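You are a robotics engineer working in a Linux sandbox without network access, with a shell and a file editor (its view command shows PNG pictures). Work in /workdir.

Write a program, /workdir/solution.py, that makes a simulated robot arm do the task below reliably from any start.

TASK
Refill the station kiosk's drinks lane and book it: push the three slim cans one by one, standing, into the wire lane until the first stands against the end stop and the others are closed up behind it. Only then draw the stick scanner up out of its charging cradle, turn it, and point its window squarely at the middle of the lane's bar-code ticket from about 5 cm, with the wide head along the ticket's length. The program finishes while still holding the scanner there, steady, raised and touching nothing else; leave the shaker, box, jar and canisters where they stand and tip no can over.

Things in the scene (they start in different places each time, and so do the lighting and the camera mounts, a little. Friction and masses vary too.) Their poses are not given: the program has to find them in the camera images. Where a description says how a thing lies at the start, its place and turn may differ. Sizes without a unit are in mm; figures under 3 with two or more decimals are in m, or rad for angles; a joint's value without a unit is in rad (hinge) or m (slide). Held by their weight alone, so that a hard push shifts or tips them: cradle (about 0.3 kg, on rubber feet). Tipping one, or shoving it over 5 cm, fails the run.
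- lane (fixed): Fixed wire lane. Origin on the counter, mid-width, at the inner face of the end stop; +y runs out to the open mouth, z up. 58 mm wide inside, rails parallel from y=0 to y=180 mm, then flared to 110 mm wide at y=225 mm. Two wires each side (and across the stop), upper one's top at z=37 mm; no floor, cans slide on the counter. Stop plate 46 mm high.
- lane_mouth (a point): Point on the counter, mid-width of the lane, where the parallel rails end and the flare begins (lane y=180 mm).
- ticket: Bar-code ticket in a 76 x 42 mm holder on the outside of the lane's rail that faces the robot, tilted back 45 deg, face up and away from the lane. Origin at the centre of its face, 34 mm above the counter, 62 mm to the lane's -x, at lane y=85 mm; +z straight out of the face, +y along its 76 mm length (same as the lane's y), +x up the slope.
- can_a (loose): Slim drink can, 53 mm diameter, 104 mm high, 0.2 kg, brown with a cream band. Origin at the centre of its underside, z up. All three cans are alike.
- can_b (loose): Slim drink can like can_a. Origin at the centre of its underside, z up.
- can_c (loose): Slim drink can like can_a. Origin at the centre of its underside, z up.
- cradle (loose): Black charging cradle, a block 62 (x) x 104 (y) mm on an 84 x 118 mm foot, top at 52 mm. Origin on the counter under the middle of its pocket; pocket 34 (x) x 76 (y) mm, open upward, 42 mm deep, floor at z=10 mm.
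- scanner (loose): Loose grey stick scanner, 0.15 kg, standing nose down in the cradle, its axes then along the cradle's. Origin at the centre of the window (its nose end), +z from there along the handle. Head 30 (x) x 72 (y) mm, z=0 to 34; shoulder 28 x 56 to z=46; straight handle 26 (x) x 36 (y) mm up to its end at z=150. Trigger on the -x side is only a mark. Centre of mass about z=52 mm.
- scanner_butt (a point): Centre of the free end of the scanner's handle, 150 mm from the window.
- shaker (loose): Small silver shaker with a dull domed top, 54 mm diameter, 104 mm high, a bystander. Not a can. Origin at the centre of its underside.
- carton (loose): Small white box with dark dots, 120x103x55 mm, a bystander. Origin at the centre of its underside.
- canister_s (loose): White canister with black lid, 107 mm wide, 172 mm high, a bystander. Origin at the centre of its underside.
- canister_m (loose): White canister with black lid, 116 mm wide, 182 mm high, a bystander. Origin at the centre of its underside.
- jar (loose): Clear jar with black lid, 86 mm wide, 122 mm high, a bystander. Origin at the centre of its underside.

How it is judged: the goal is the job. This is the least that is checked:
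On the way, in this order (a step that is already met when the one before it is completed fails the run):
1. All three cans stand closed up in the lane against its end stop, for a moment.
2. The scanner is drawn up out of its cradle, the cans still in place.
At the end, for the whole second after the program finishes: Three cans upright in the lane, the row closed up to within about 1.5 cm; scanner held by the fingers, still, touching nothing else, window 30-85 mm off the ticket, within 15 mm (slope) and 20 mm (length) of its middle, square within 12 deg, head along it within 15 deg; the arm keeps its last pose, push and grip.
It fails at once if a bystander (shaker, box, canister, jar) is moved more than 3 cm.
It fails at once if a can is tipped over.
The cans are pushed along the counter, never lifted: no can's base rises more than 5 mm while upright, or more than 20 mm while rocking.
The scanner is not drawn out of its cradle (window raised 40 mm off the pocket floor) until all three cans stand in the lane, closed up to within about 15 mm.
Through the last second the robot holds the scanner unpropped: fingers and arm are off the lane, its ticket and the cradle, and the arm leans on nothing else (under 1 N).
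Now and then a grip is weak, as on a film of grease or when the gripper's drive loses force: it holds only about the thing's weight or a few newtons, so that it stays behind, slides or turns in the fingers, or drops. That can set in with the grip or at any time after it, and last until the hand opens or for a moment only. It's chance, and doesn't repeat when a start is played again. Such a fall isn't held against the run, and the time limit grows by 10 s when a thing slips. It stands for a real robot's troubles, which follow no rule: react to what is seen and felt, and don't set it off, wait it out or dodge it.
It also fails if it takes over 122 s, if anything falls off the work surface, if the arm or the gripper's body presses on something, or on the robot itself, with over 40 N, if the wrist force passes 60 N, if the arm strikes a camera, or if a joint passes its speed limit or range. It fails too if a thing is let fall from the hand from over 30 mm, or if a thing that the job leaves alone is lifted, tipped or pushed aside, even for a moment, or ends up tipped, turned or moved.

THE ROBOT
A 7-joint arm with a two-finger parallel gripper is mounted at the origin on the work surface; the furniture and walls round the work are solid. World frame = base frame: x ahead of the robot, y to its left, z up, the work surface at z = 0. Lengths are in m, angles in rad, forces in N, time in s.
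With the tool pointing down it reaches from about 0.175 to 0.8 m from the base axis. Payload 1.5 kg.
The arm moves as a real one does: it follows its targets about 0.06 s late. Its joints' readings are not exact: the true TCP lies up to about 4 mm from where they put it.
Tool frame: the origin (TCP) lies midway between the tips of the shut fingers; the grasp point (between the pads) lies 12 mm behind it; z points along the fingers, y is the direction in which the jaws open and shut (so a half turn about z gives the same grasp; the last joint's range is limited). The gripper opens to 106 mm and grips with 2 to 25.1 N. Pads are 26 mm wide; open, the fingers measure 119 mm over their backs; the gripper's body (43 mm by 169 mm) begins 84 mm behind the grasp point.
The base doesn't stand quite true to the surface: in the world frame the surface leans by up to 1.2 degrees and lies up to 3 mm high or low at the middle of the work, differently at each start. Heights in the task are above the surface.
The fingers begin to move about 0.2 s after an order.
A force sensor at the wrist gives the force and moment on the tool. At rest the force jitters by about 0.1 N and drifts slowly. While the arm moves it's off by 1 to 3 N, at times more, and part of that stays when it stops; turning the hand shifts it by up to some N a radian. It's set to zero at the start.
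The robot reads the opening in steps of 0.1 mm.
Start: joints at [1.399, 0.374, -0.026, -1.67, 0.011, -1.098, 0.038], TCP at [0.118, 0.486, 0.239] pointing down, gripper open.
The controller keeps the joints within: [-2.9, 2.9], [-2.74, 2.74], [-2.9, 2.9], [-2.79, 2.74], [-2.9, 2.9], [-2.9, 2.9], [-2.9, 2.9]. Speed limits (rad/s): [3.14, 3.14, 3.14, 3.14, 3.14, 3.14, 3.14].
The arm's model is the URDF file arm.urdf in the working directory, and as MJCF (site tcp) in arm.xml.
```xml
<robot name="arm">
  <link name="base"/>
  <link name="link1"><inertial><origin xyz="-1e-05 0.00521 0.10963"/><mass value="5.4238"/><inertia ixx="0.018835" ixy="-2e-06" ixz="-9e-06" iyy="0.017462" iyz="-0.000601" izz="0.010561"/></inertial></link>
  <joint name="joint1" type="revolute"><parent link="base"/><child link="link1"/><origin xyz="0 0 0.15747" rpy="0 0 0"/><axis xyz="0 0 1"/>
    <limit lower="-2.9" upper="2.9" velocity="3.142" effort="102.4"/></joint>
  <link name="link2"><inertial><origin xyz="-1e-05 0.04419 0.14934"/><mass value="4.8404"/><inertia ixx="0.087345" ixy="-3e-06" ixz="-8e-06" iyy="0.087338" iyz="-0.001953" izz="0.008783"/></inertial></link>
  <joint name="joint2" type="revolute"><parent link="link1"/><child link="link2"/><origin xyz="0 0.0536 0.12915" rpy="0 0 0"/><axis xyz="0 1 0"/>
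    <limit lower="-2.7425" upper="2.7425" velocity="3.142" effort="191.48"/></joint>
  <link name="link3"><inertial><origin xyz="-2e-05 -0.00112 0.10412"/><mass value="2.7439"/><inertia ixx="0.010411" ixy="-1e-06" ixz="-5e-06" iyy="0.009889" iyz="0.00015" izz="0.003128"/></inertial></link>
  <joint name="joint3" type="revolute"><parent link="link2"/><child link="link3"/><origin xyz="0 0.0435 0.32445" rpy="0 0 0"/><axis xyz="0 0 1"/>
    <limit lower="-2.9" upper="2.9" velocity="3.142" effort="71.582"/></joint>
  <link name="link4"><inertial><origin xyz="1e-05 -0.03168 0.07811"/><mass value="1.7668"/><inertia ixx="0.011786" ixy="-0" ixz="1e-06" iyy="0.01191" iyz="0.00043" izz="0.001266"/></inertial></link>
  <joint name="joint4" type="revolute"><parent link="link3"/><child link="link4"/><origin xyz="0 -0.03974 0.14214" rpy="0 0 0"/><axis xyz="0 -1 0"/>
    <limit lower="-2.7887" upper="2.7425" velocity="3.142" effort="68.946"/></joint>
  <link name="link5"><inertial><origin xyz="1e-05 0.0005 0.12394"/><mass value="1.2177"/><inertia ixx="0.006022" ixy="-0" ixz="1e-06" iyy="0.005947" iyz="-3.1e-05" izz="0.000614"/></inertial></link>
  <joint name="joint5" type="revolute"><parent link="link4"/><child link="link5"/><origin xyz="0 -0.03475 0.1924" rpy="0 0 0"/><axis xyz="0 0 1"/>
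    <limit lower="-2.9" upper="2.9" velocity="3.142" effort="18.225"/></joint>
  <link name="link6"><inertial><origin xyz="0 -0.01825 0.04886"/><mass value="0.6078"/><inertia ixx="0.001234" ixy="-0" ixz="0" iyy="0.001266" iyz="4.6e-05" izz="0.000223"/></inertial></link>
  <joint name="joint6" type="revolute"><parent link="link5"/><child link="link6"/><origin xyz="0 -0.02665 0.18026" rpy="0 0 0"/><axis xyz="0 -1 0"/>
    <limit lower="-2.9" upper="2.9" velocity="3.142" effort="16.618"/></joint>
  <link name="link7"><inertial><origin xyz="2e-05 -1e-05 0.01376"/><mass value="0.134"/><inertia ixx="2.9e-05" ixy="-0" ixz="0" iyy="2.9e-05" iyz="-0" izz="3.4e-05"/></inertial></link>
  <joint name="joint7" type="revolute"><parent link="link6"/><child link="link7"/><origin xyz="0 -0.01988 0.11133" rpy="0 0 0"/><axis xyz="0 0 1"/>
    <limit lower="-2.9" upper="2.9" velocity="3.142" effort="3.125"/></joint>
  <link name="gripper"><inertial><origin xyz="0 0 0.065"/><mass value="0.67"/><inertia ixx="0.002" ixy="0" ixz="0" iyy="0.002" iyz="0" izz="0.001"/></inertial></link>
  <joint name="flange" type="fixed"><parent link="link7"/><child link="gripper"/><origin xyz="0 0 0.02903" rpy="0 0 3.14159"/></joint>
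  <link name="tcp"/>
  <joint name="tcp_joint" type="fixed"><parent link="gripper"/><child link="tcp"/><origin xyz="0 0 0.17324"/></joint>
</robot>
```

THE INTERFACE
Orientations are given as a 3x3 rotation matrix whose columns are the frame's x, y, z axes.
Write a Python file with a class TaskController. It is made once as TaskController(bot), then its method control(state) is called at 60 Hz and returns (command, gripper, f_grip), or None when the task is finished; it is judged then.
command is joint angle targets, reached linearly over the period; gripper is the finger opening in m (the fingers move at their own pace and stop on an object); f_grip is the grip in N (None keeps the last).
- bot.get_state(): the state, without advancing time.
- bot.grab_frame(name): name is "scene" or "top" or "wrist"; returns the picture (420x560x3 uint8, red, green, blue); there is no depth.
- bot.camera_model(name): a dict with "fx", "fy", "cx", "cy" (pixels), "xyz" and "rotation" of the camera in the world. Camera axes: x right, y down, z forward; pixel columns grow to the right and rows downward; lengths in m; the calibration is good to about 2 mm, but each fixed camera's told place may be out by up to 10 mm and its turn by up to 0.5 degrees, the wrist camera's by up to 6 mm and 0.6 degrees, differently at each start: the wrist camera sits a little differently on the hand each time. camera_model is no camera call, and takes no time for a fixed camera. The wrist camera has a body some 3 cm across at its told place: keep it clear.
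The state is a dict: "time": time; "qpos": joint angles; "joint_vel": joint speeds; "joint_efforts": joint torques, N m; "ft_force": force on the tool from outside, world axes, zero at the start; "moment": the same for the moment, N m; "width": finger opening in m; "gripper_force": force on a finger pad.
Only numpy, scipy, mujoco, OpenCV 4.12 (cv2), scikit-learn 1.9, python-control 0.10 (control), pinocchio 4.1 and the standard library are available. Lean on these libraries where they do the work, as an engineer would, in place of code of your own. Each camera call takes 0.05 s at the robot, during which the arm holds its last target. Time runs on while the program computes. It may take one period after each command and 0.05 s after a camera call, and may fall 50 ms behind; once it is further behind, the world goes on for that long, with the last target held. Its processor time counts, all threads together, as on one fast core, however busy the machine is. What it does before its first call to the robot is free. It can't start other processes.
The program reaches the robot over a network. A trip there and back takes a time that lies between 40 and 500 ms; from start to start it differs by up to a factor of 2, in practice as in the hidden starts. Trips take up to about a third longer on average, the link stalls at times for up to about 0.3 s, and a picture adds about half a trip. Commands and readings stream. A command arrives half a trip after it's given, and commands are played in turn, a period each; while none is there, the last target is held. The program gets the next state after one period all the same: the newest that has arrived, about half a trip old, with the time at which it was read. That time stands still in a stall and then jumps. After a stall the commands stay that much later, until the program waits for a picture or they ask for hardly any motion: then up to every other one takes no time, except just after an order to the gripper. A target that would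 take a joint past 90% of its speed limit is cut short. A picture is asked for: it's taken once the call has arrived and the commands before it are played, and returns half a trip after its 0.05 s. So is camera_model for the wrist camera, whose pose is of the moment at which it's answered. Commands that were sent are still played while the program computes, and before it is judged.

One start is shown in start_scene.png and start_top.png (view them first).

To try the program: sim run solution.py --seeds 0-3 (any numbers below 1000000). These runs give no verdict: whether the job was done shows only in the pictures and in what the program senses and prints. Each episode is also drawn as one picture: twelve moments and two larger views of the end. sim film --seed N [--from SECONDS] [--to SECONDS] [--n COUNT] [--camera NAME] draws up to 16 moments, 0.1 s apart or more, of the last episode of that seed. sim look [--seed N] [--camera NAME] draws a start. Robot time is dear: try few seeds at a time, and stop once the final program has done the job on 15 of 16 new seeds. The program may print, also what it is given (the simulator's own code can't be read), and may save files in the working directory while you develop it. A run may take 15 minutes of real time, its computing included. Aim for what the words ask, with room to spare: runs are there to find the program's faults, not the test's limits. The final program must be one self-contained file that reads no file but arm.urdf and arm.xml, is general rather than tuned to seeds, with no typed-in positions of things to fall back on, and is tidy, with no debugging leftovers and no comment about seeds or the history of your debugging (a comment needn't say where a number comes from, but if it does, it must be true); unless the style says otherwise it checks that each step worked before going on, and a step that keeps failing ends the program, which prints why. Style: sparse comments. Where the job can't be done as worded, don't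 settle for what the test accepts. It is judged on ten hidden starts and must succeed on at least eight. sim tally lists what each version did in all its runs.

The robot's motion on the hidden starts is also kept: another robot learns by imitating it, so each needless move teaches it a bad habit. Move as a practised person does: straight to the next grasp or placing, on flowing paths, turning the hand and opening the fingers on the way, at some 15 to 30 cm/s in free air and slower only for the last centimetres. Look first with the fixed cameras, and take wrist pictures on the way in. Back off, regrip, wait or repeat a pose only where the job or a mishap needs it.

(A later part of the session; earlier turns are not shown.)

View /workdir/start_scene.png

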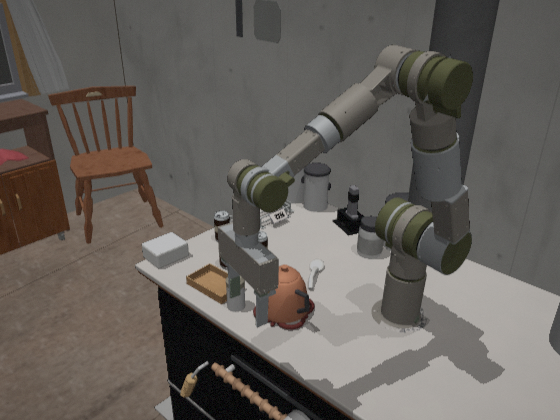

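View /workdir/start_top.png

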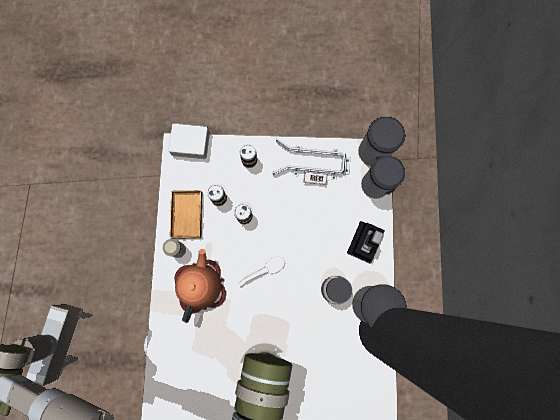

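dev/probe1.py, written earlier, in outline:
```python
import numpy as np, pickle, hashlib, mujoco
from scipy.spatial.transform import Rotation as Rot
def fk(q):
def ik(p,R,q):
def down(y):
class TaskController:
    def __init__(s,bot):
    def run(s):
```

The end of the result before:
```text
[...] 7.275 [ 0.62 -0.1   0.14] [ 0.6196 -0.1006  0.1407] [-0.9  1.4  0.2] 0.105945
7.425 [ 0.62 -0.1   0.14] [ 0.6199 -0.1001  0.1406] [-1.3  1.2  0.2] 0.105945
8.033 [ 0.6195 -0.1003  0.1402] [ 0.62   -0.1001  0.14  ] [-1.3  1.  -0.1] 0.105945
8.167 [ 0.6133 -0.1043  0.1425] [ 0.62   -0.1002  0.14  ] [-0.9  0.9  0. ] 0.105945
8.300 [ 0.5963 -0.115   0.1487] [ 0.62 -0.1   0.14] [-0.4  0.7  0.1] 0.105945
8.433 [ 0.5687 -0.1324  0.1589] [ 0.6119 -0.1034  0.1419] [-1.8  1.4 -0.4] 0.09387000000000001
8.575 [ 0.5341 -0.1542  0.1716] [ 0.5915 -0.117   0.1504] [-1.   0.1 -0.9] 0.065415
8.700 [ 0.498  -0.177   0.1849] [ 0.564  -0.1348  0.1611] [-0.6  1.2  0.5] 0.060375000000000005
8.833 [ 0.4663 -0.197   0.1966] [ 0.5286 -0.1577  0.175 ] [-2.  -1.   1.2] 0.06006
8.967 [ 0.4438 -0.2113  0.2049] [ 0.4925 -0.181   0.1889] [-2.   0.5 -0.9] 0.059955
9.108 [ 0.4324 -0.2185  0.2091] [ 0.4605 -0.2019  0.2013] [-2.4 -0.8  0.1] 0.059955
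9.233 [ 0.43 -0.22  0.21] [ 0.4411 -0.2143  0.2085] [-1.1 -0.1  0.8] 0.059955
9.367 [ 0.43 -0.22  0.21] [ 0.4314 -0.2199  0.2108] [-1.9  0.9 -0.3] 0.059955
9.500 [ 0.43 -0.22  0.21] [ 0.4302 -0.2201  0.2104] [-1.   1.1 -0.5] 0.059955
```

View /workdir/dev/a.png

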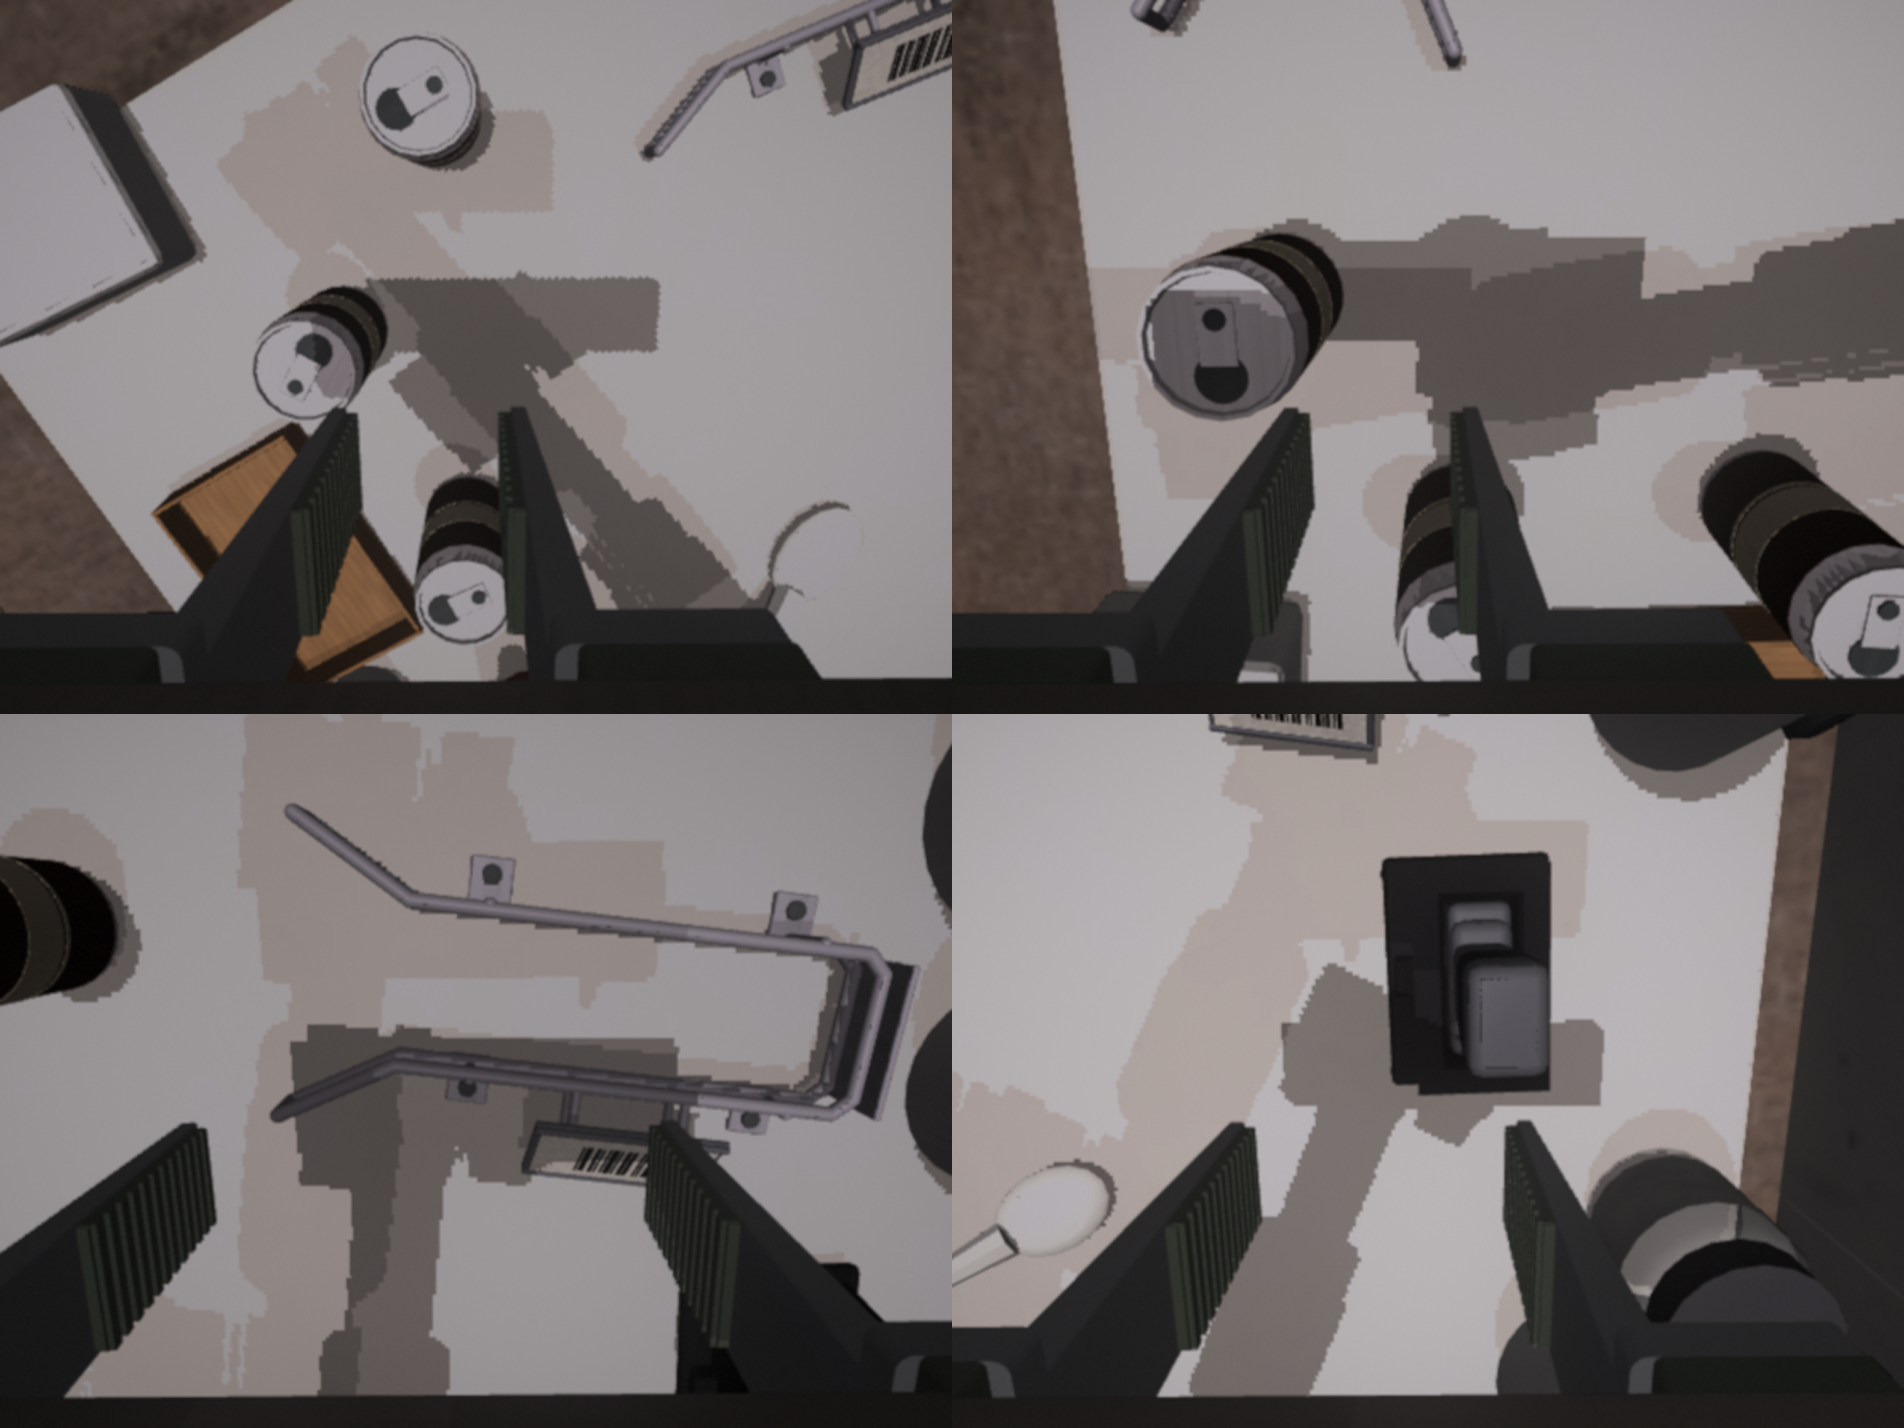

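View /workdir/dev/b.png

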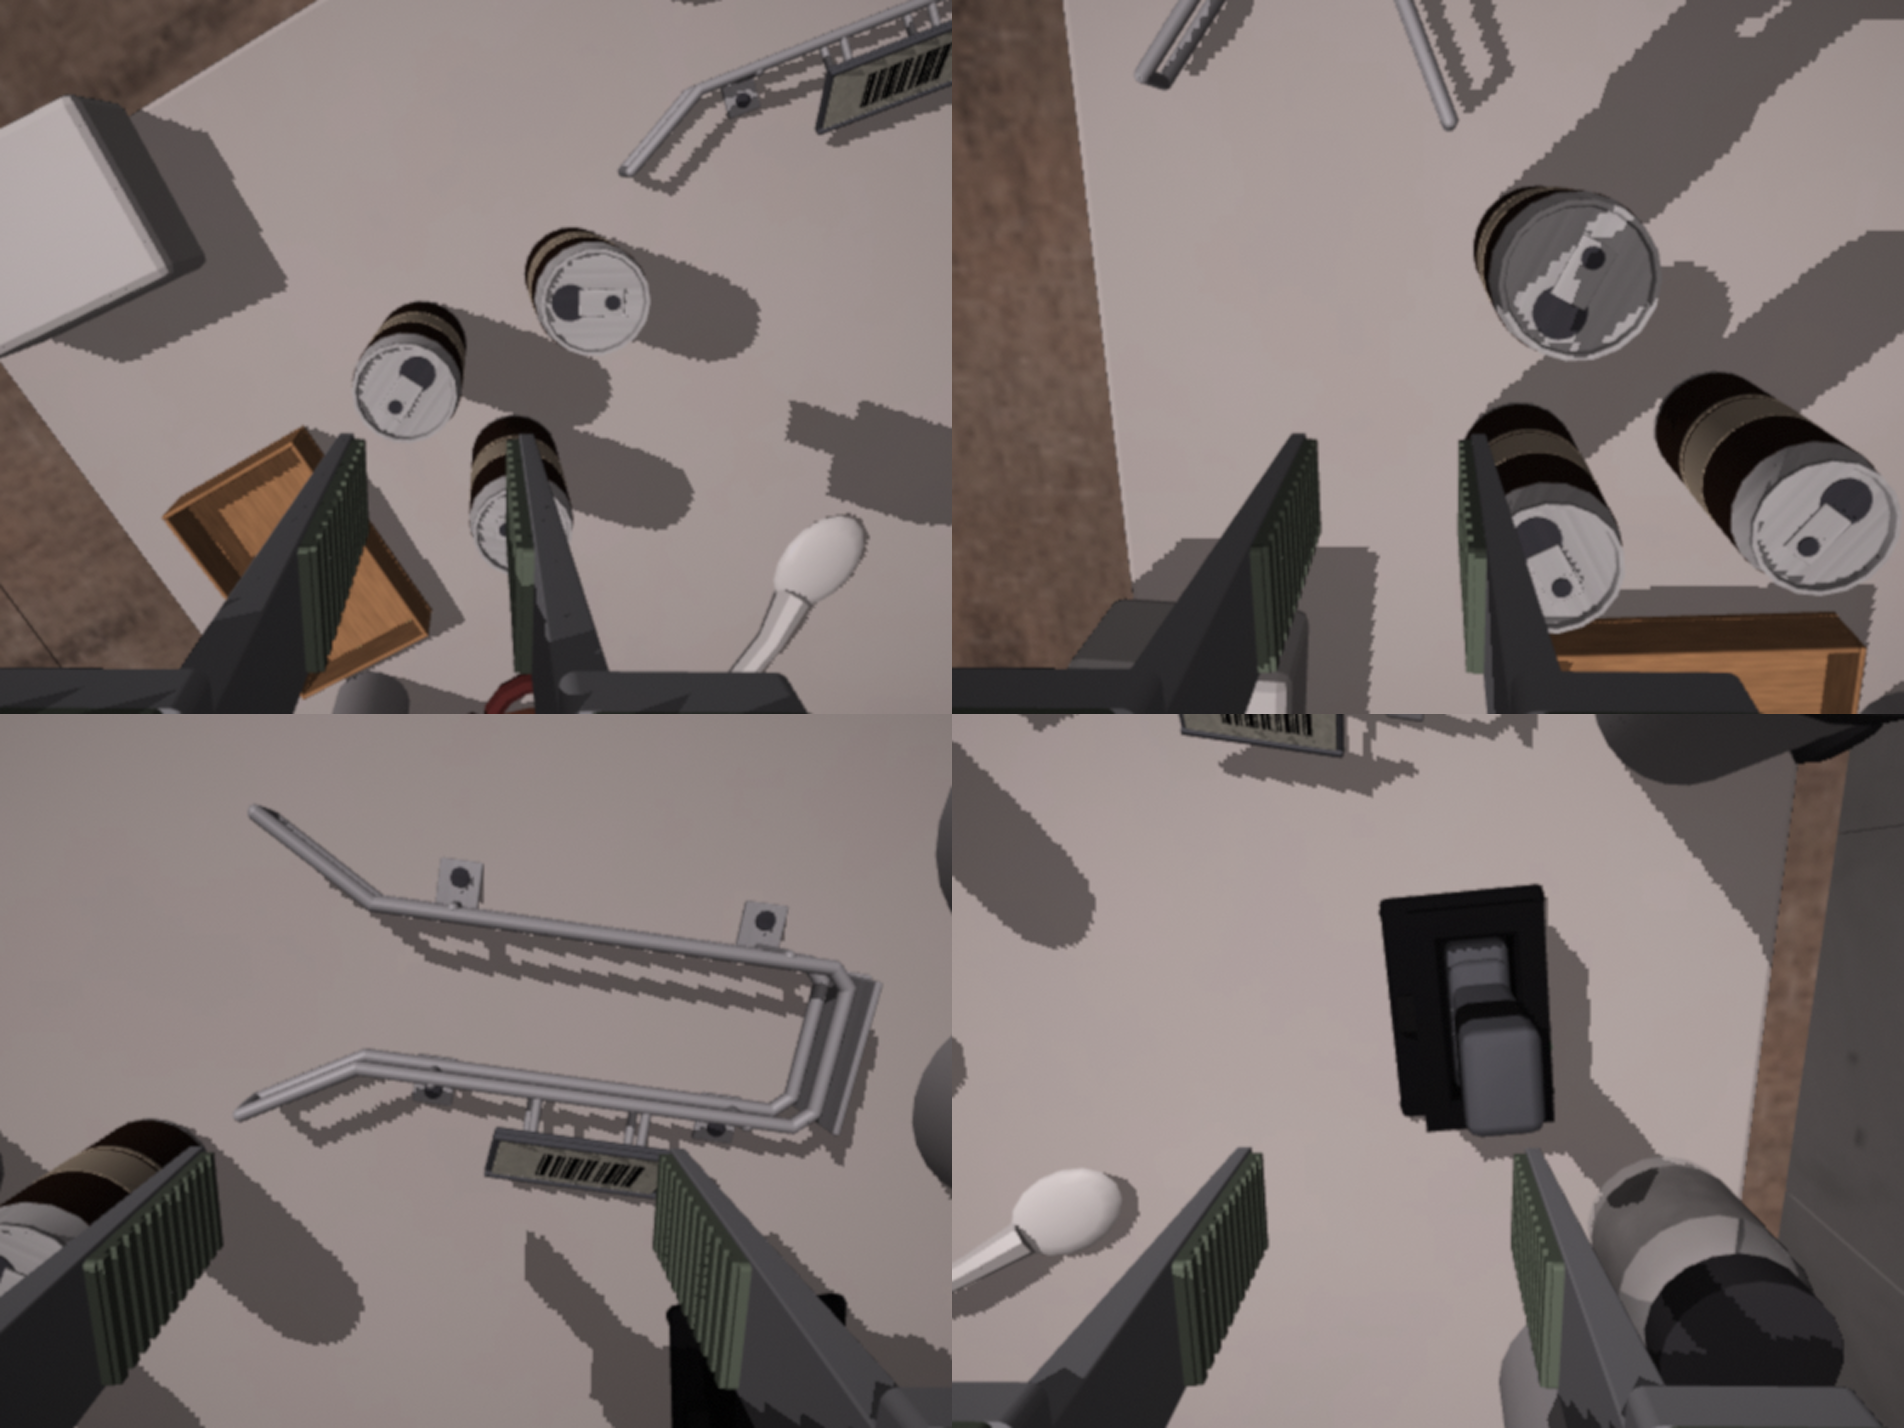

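```bash
cd /workdir; cat > dev/an2.py <<'E'
import pickle,glob,numpy as np,cv2,sys
from scipy.optimize import least_squares
sys.path.insert(0,'dev');from probe1 import *
np.set_printoptions(precision=4,suppress=True,linewidth=170)
d=pickle.load(open('dev/d/p_0f27f3.pkl','rb'))
im,st,c,q=d['pics'][2];p,R=fk(st['qpos']);t0=R.T@(c['xyz']-p);R0=R.T@c['rotation']
obs=[(.106,0,714,[(207,1129),(216,1219),(92,1226),(119,1348),(650,1127),(645,1215),(724,1222),(712,1345)]),
(.034,0,0,[(358,414),(362,504),(309,510),(321,633),(499,412),(498,502),(509,509),(508,632)]),
(.06,952,714,[(1255,1128),(1262,1218),(1182,1226),(1201,1348),(1506,1127),(1504,1216),(1538,1223),(1534,1346)])]
def res(x):
    Rc=R0@Rot.from_rotvec(x[3:6]).as_matrix();r=[]
    for w,ox,oy,uv in obs:
        P=np.array([(a*x[7],s*w/2,z) for s in(-1,1) for z in(0,-x[6]) for a in(1,-1)])
        Q=(P-t0-x[:3])@Rc;u=Q[:,:2]/Q[:,2:]*c['fx']+(c['cx'],c['cy'])
        r+=list((u-((np.array(uv)-(ox,oy)+.5)/1.7-.5)).ravel())
    return np.r_[r,x[3:6]/.01]
s=least_squares(res,[0,0,0,0,0,0,.045,.013]);print(s.x,s.fun.round(1));x=s.x
Rc=R0@Rot.from_rotvec(x[3:6]).as_matrix()
o=[]
for k in(0,3):
    Z,Y=np.meshgrid(np.arange(.01,-.11,-.000125),np.arange(-.06,.06,.000125),indexing='ij')
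    Q=(np.stack([0*Y+.013,Y,Z],-1)-t0-x[:3])@Rc;u=(Q[...,:2]/Q[...,2:]*c['fx']+(c['cx'],c['cy'])).astype('f')
    a=cv2.remap(d['pics'][k][0],u,None,cv2.INTER_CUBIC)[...,::-1];a=(255*(a/255.)**.5).astype('uint8').copy()
    a[::80]=(255,0,0);a[:,::80]=(255,0,0);o.append(a)
cv2.imwrite('dev/a.png',np.hstack(o))
E
python dev/an2.py
```

View /workdir/dev/a.png

View /workdir/pics/film_14_11.png

```text
[-0.0012  0.0003 -0.003  -0.      0.0011  0.0091  0.0497  0.0119] [-0.2 -0.5  0.5  0.1  2.6  0.5 -1.8  0.3  0.3 -1.2  0.   0.6 -0.9  0.1 -0.4 -0.5 -0.4 -0.5  0.1  0.1  0.   0.7 -1.7  0.   0.4  0.   0.9  0.7  0.5  0.5  0.7 -0.2 -0.
 -0.3 -0.2  0.3  1.3 -0.1 -2.3 -0.2  0.1 -0.8  0.1  0.4  0.4  0.1  0.1 -0.5 -0.   0.1  0.9]
```

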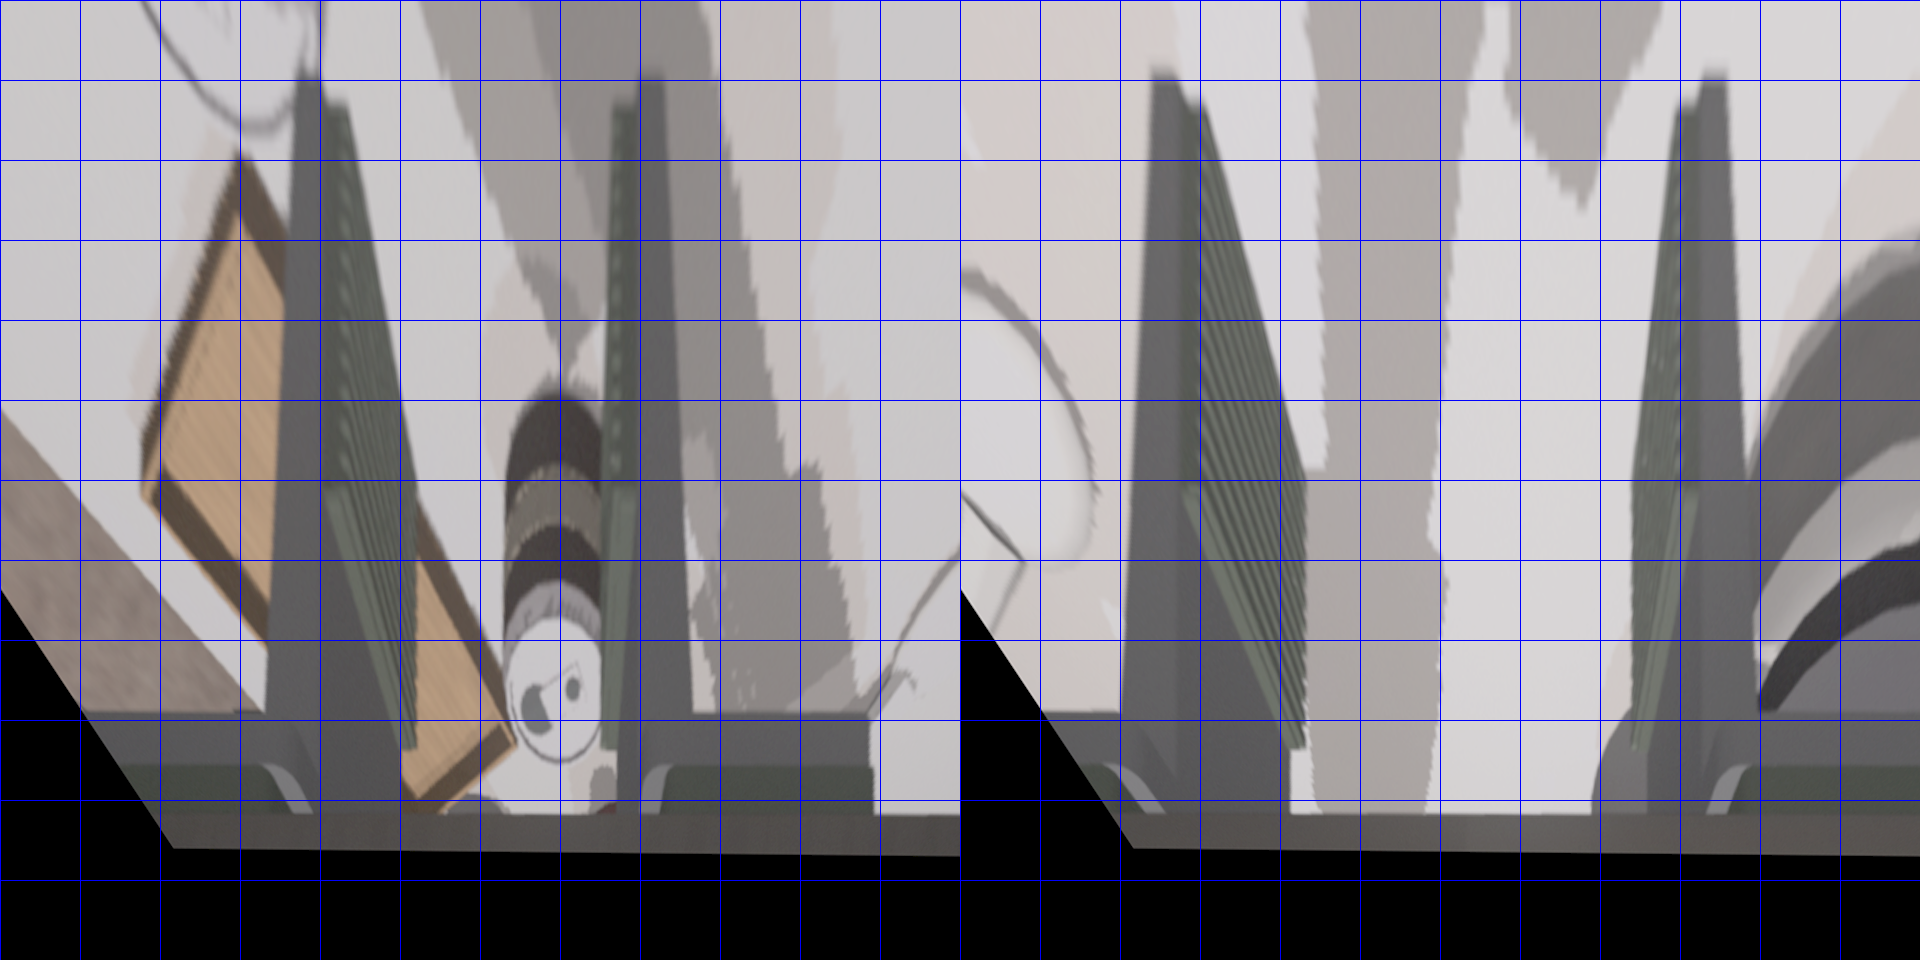

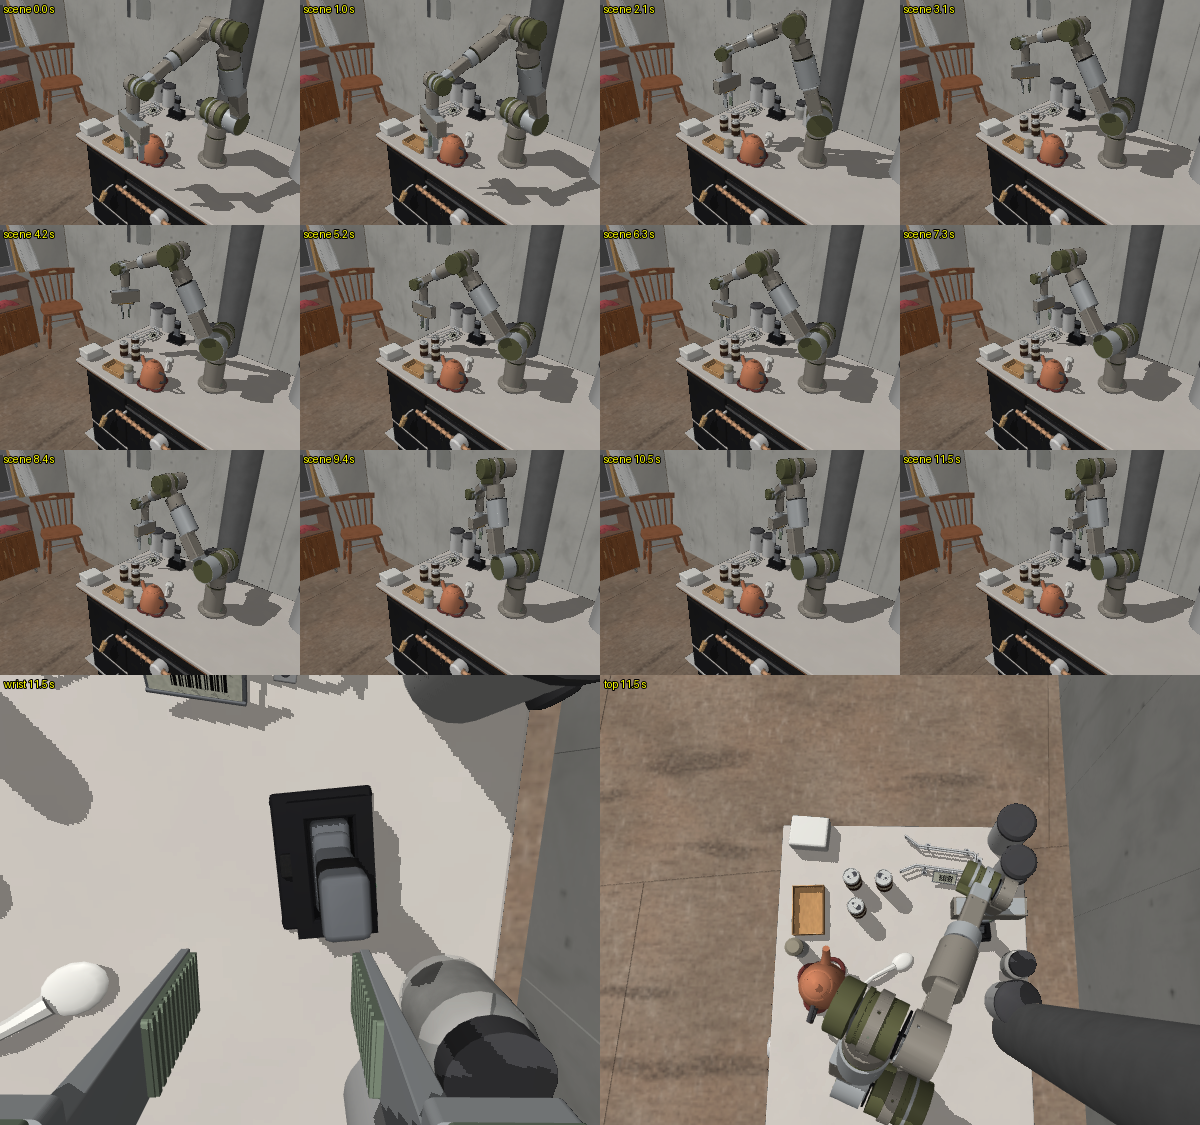

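```bash
cd /workdir; cat >> dev/an2.py <<'E'
tc=p+R@(t0+x[:3]);Rw=R@Rc
def back(u,v,z):
    r=Rw@np.array([((u+.5)/1.7-.5-c['cx'])/c['fx'],((v-714+.5)/1.7-.5-c['cy'])/c['fx'],1]);return tc+r*(z-tc[2])/r[2]
a,b=back(414,900,.034),back(400,1068,.034);e,f=back(872,952,.034),back(835,1115,.034)
print(a,b,np.linalg.norm(a-b));mo=(a+b)/2;ey=mo-(e+f)/2;ey/=np.linalg.norm(ey);ex=np.cross(ey,[0,0,1]);O=mo-.18*ey;O[2]=0
L=np.c_[ex,ey,[0,0,1]]
for uv in[(492,874),(796,910),(467,1087),(750,1119)]:print((back(*uv,.003)-O)@L)
for uv in[(291,810),(277,1116)]:print((back(*uv,.034)-O)@L)
def view(P,k):
    im,st,_,_=d['pics'][k];p,R=fk(st['qpos']);Q=(P-p-R@(t0+x[:3]))@R@Rc;u=(Q[...,:2]/Q[...,2:]*c['fx']+(c['cx'],c['cy'])).astype('f')
    return cv2.remap(im,u,None,cv2.INTER_CUBIC)[...,::-1].copy()
X,Y=np.meshgrid(np.arange(.08,-.1,-.0002),np.arange(.25,-.05,-.0002),indexing='ij')
a=view(O+np.stack([X,Y,0*X+.034],-1)@L.T,2)[:900,:1500];a[::50]=(255,0,0);a[:,::50]=(255,0,0)
d2=pickle.load(open('dev/d/p_cc1beb.pkl','rb'))
z=lambda im,x,y,w,h,s:cv2.resize(im[y:y+h,x:x+w,::-1],None,fx=s,fy=s,interpolation=cv2.INTER_CUBIC)
b=np.hstack([z(d2['pics'][1][0],400,205,150,150,4),z(d2['pics'][2][0],270,220,150,100,6)])
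cv2.imwrite('dev/a.png',np.vstack([a,(255*(b/255.)**.6).astype('uint8')]))
o=[]
for i in (0,2,4,6,7,11):
    o.append(z(pickle.load(open(f'dev/d/s{i}.pkl','rb'))['top'][0],190,115,190,120,5))
cv2.imwrite('dev/b.png',np.vstack([np.hstack(o[i:i+2]) for i in(0,2,4)]))
E
python dev/an2.py
```

View /workdir/dev/a.png

View /workdir/dev/b.png

```text
[-0.0012  0.0003 -0.003  -0.      0.0011  0.0091  0.0497  0.0119] [-0.2 -0.5  0.5  0.1  2.6  0.5 -1.8  0.3  0.3 -1.2  0.   0.6 -0.9  0.1 -0.4 -0.5 -0.4 -0.5  0.1  0.1  0.   0.7 -1.7  0.   0.4  0.   0.9  0.7  0.5  0.5  0.7 -0.2 -0.
 -0.3 -0.2  0.3  1.3 -0.1 -2.3 -0.2  0.1 -0.8  0.1  0.4  0.4  0.1  0.1 -0.5 -0.   0.1  0.9]
[ 0.6828 -0.0893  0.034 ] [ 0.6188 -0.0819  0.034 ] 0.06439323438176842
[0.0452 0.1519 0.003 ]
[0.0449 0.0251 0.003 ]
[-0.046   0.1523  0.003 ]
[-0.0468  0.0248  0.003 ]
[0.0585 0.2265 0.034 ]
[-0.0574  0.227   0.034 ]
```

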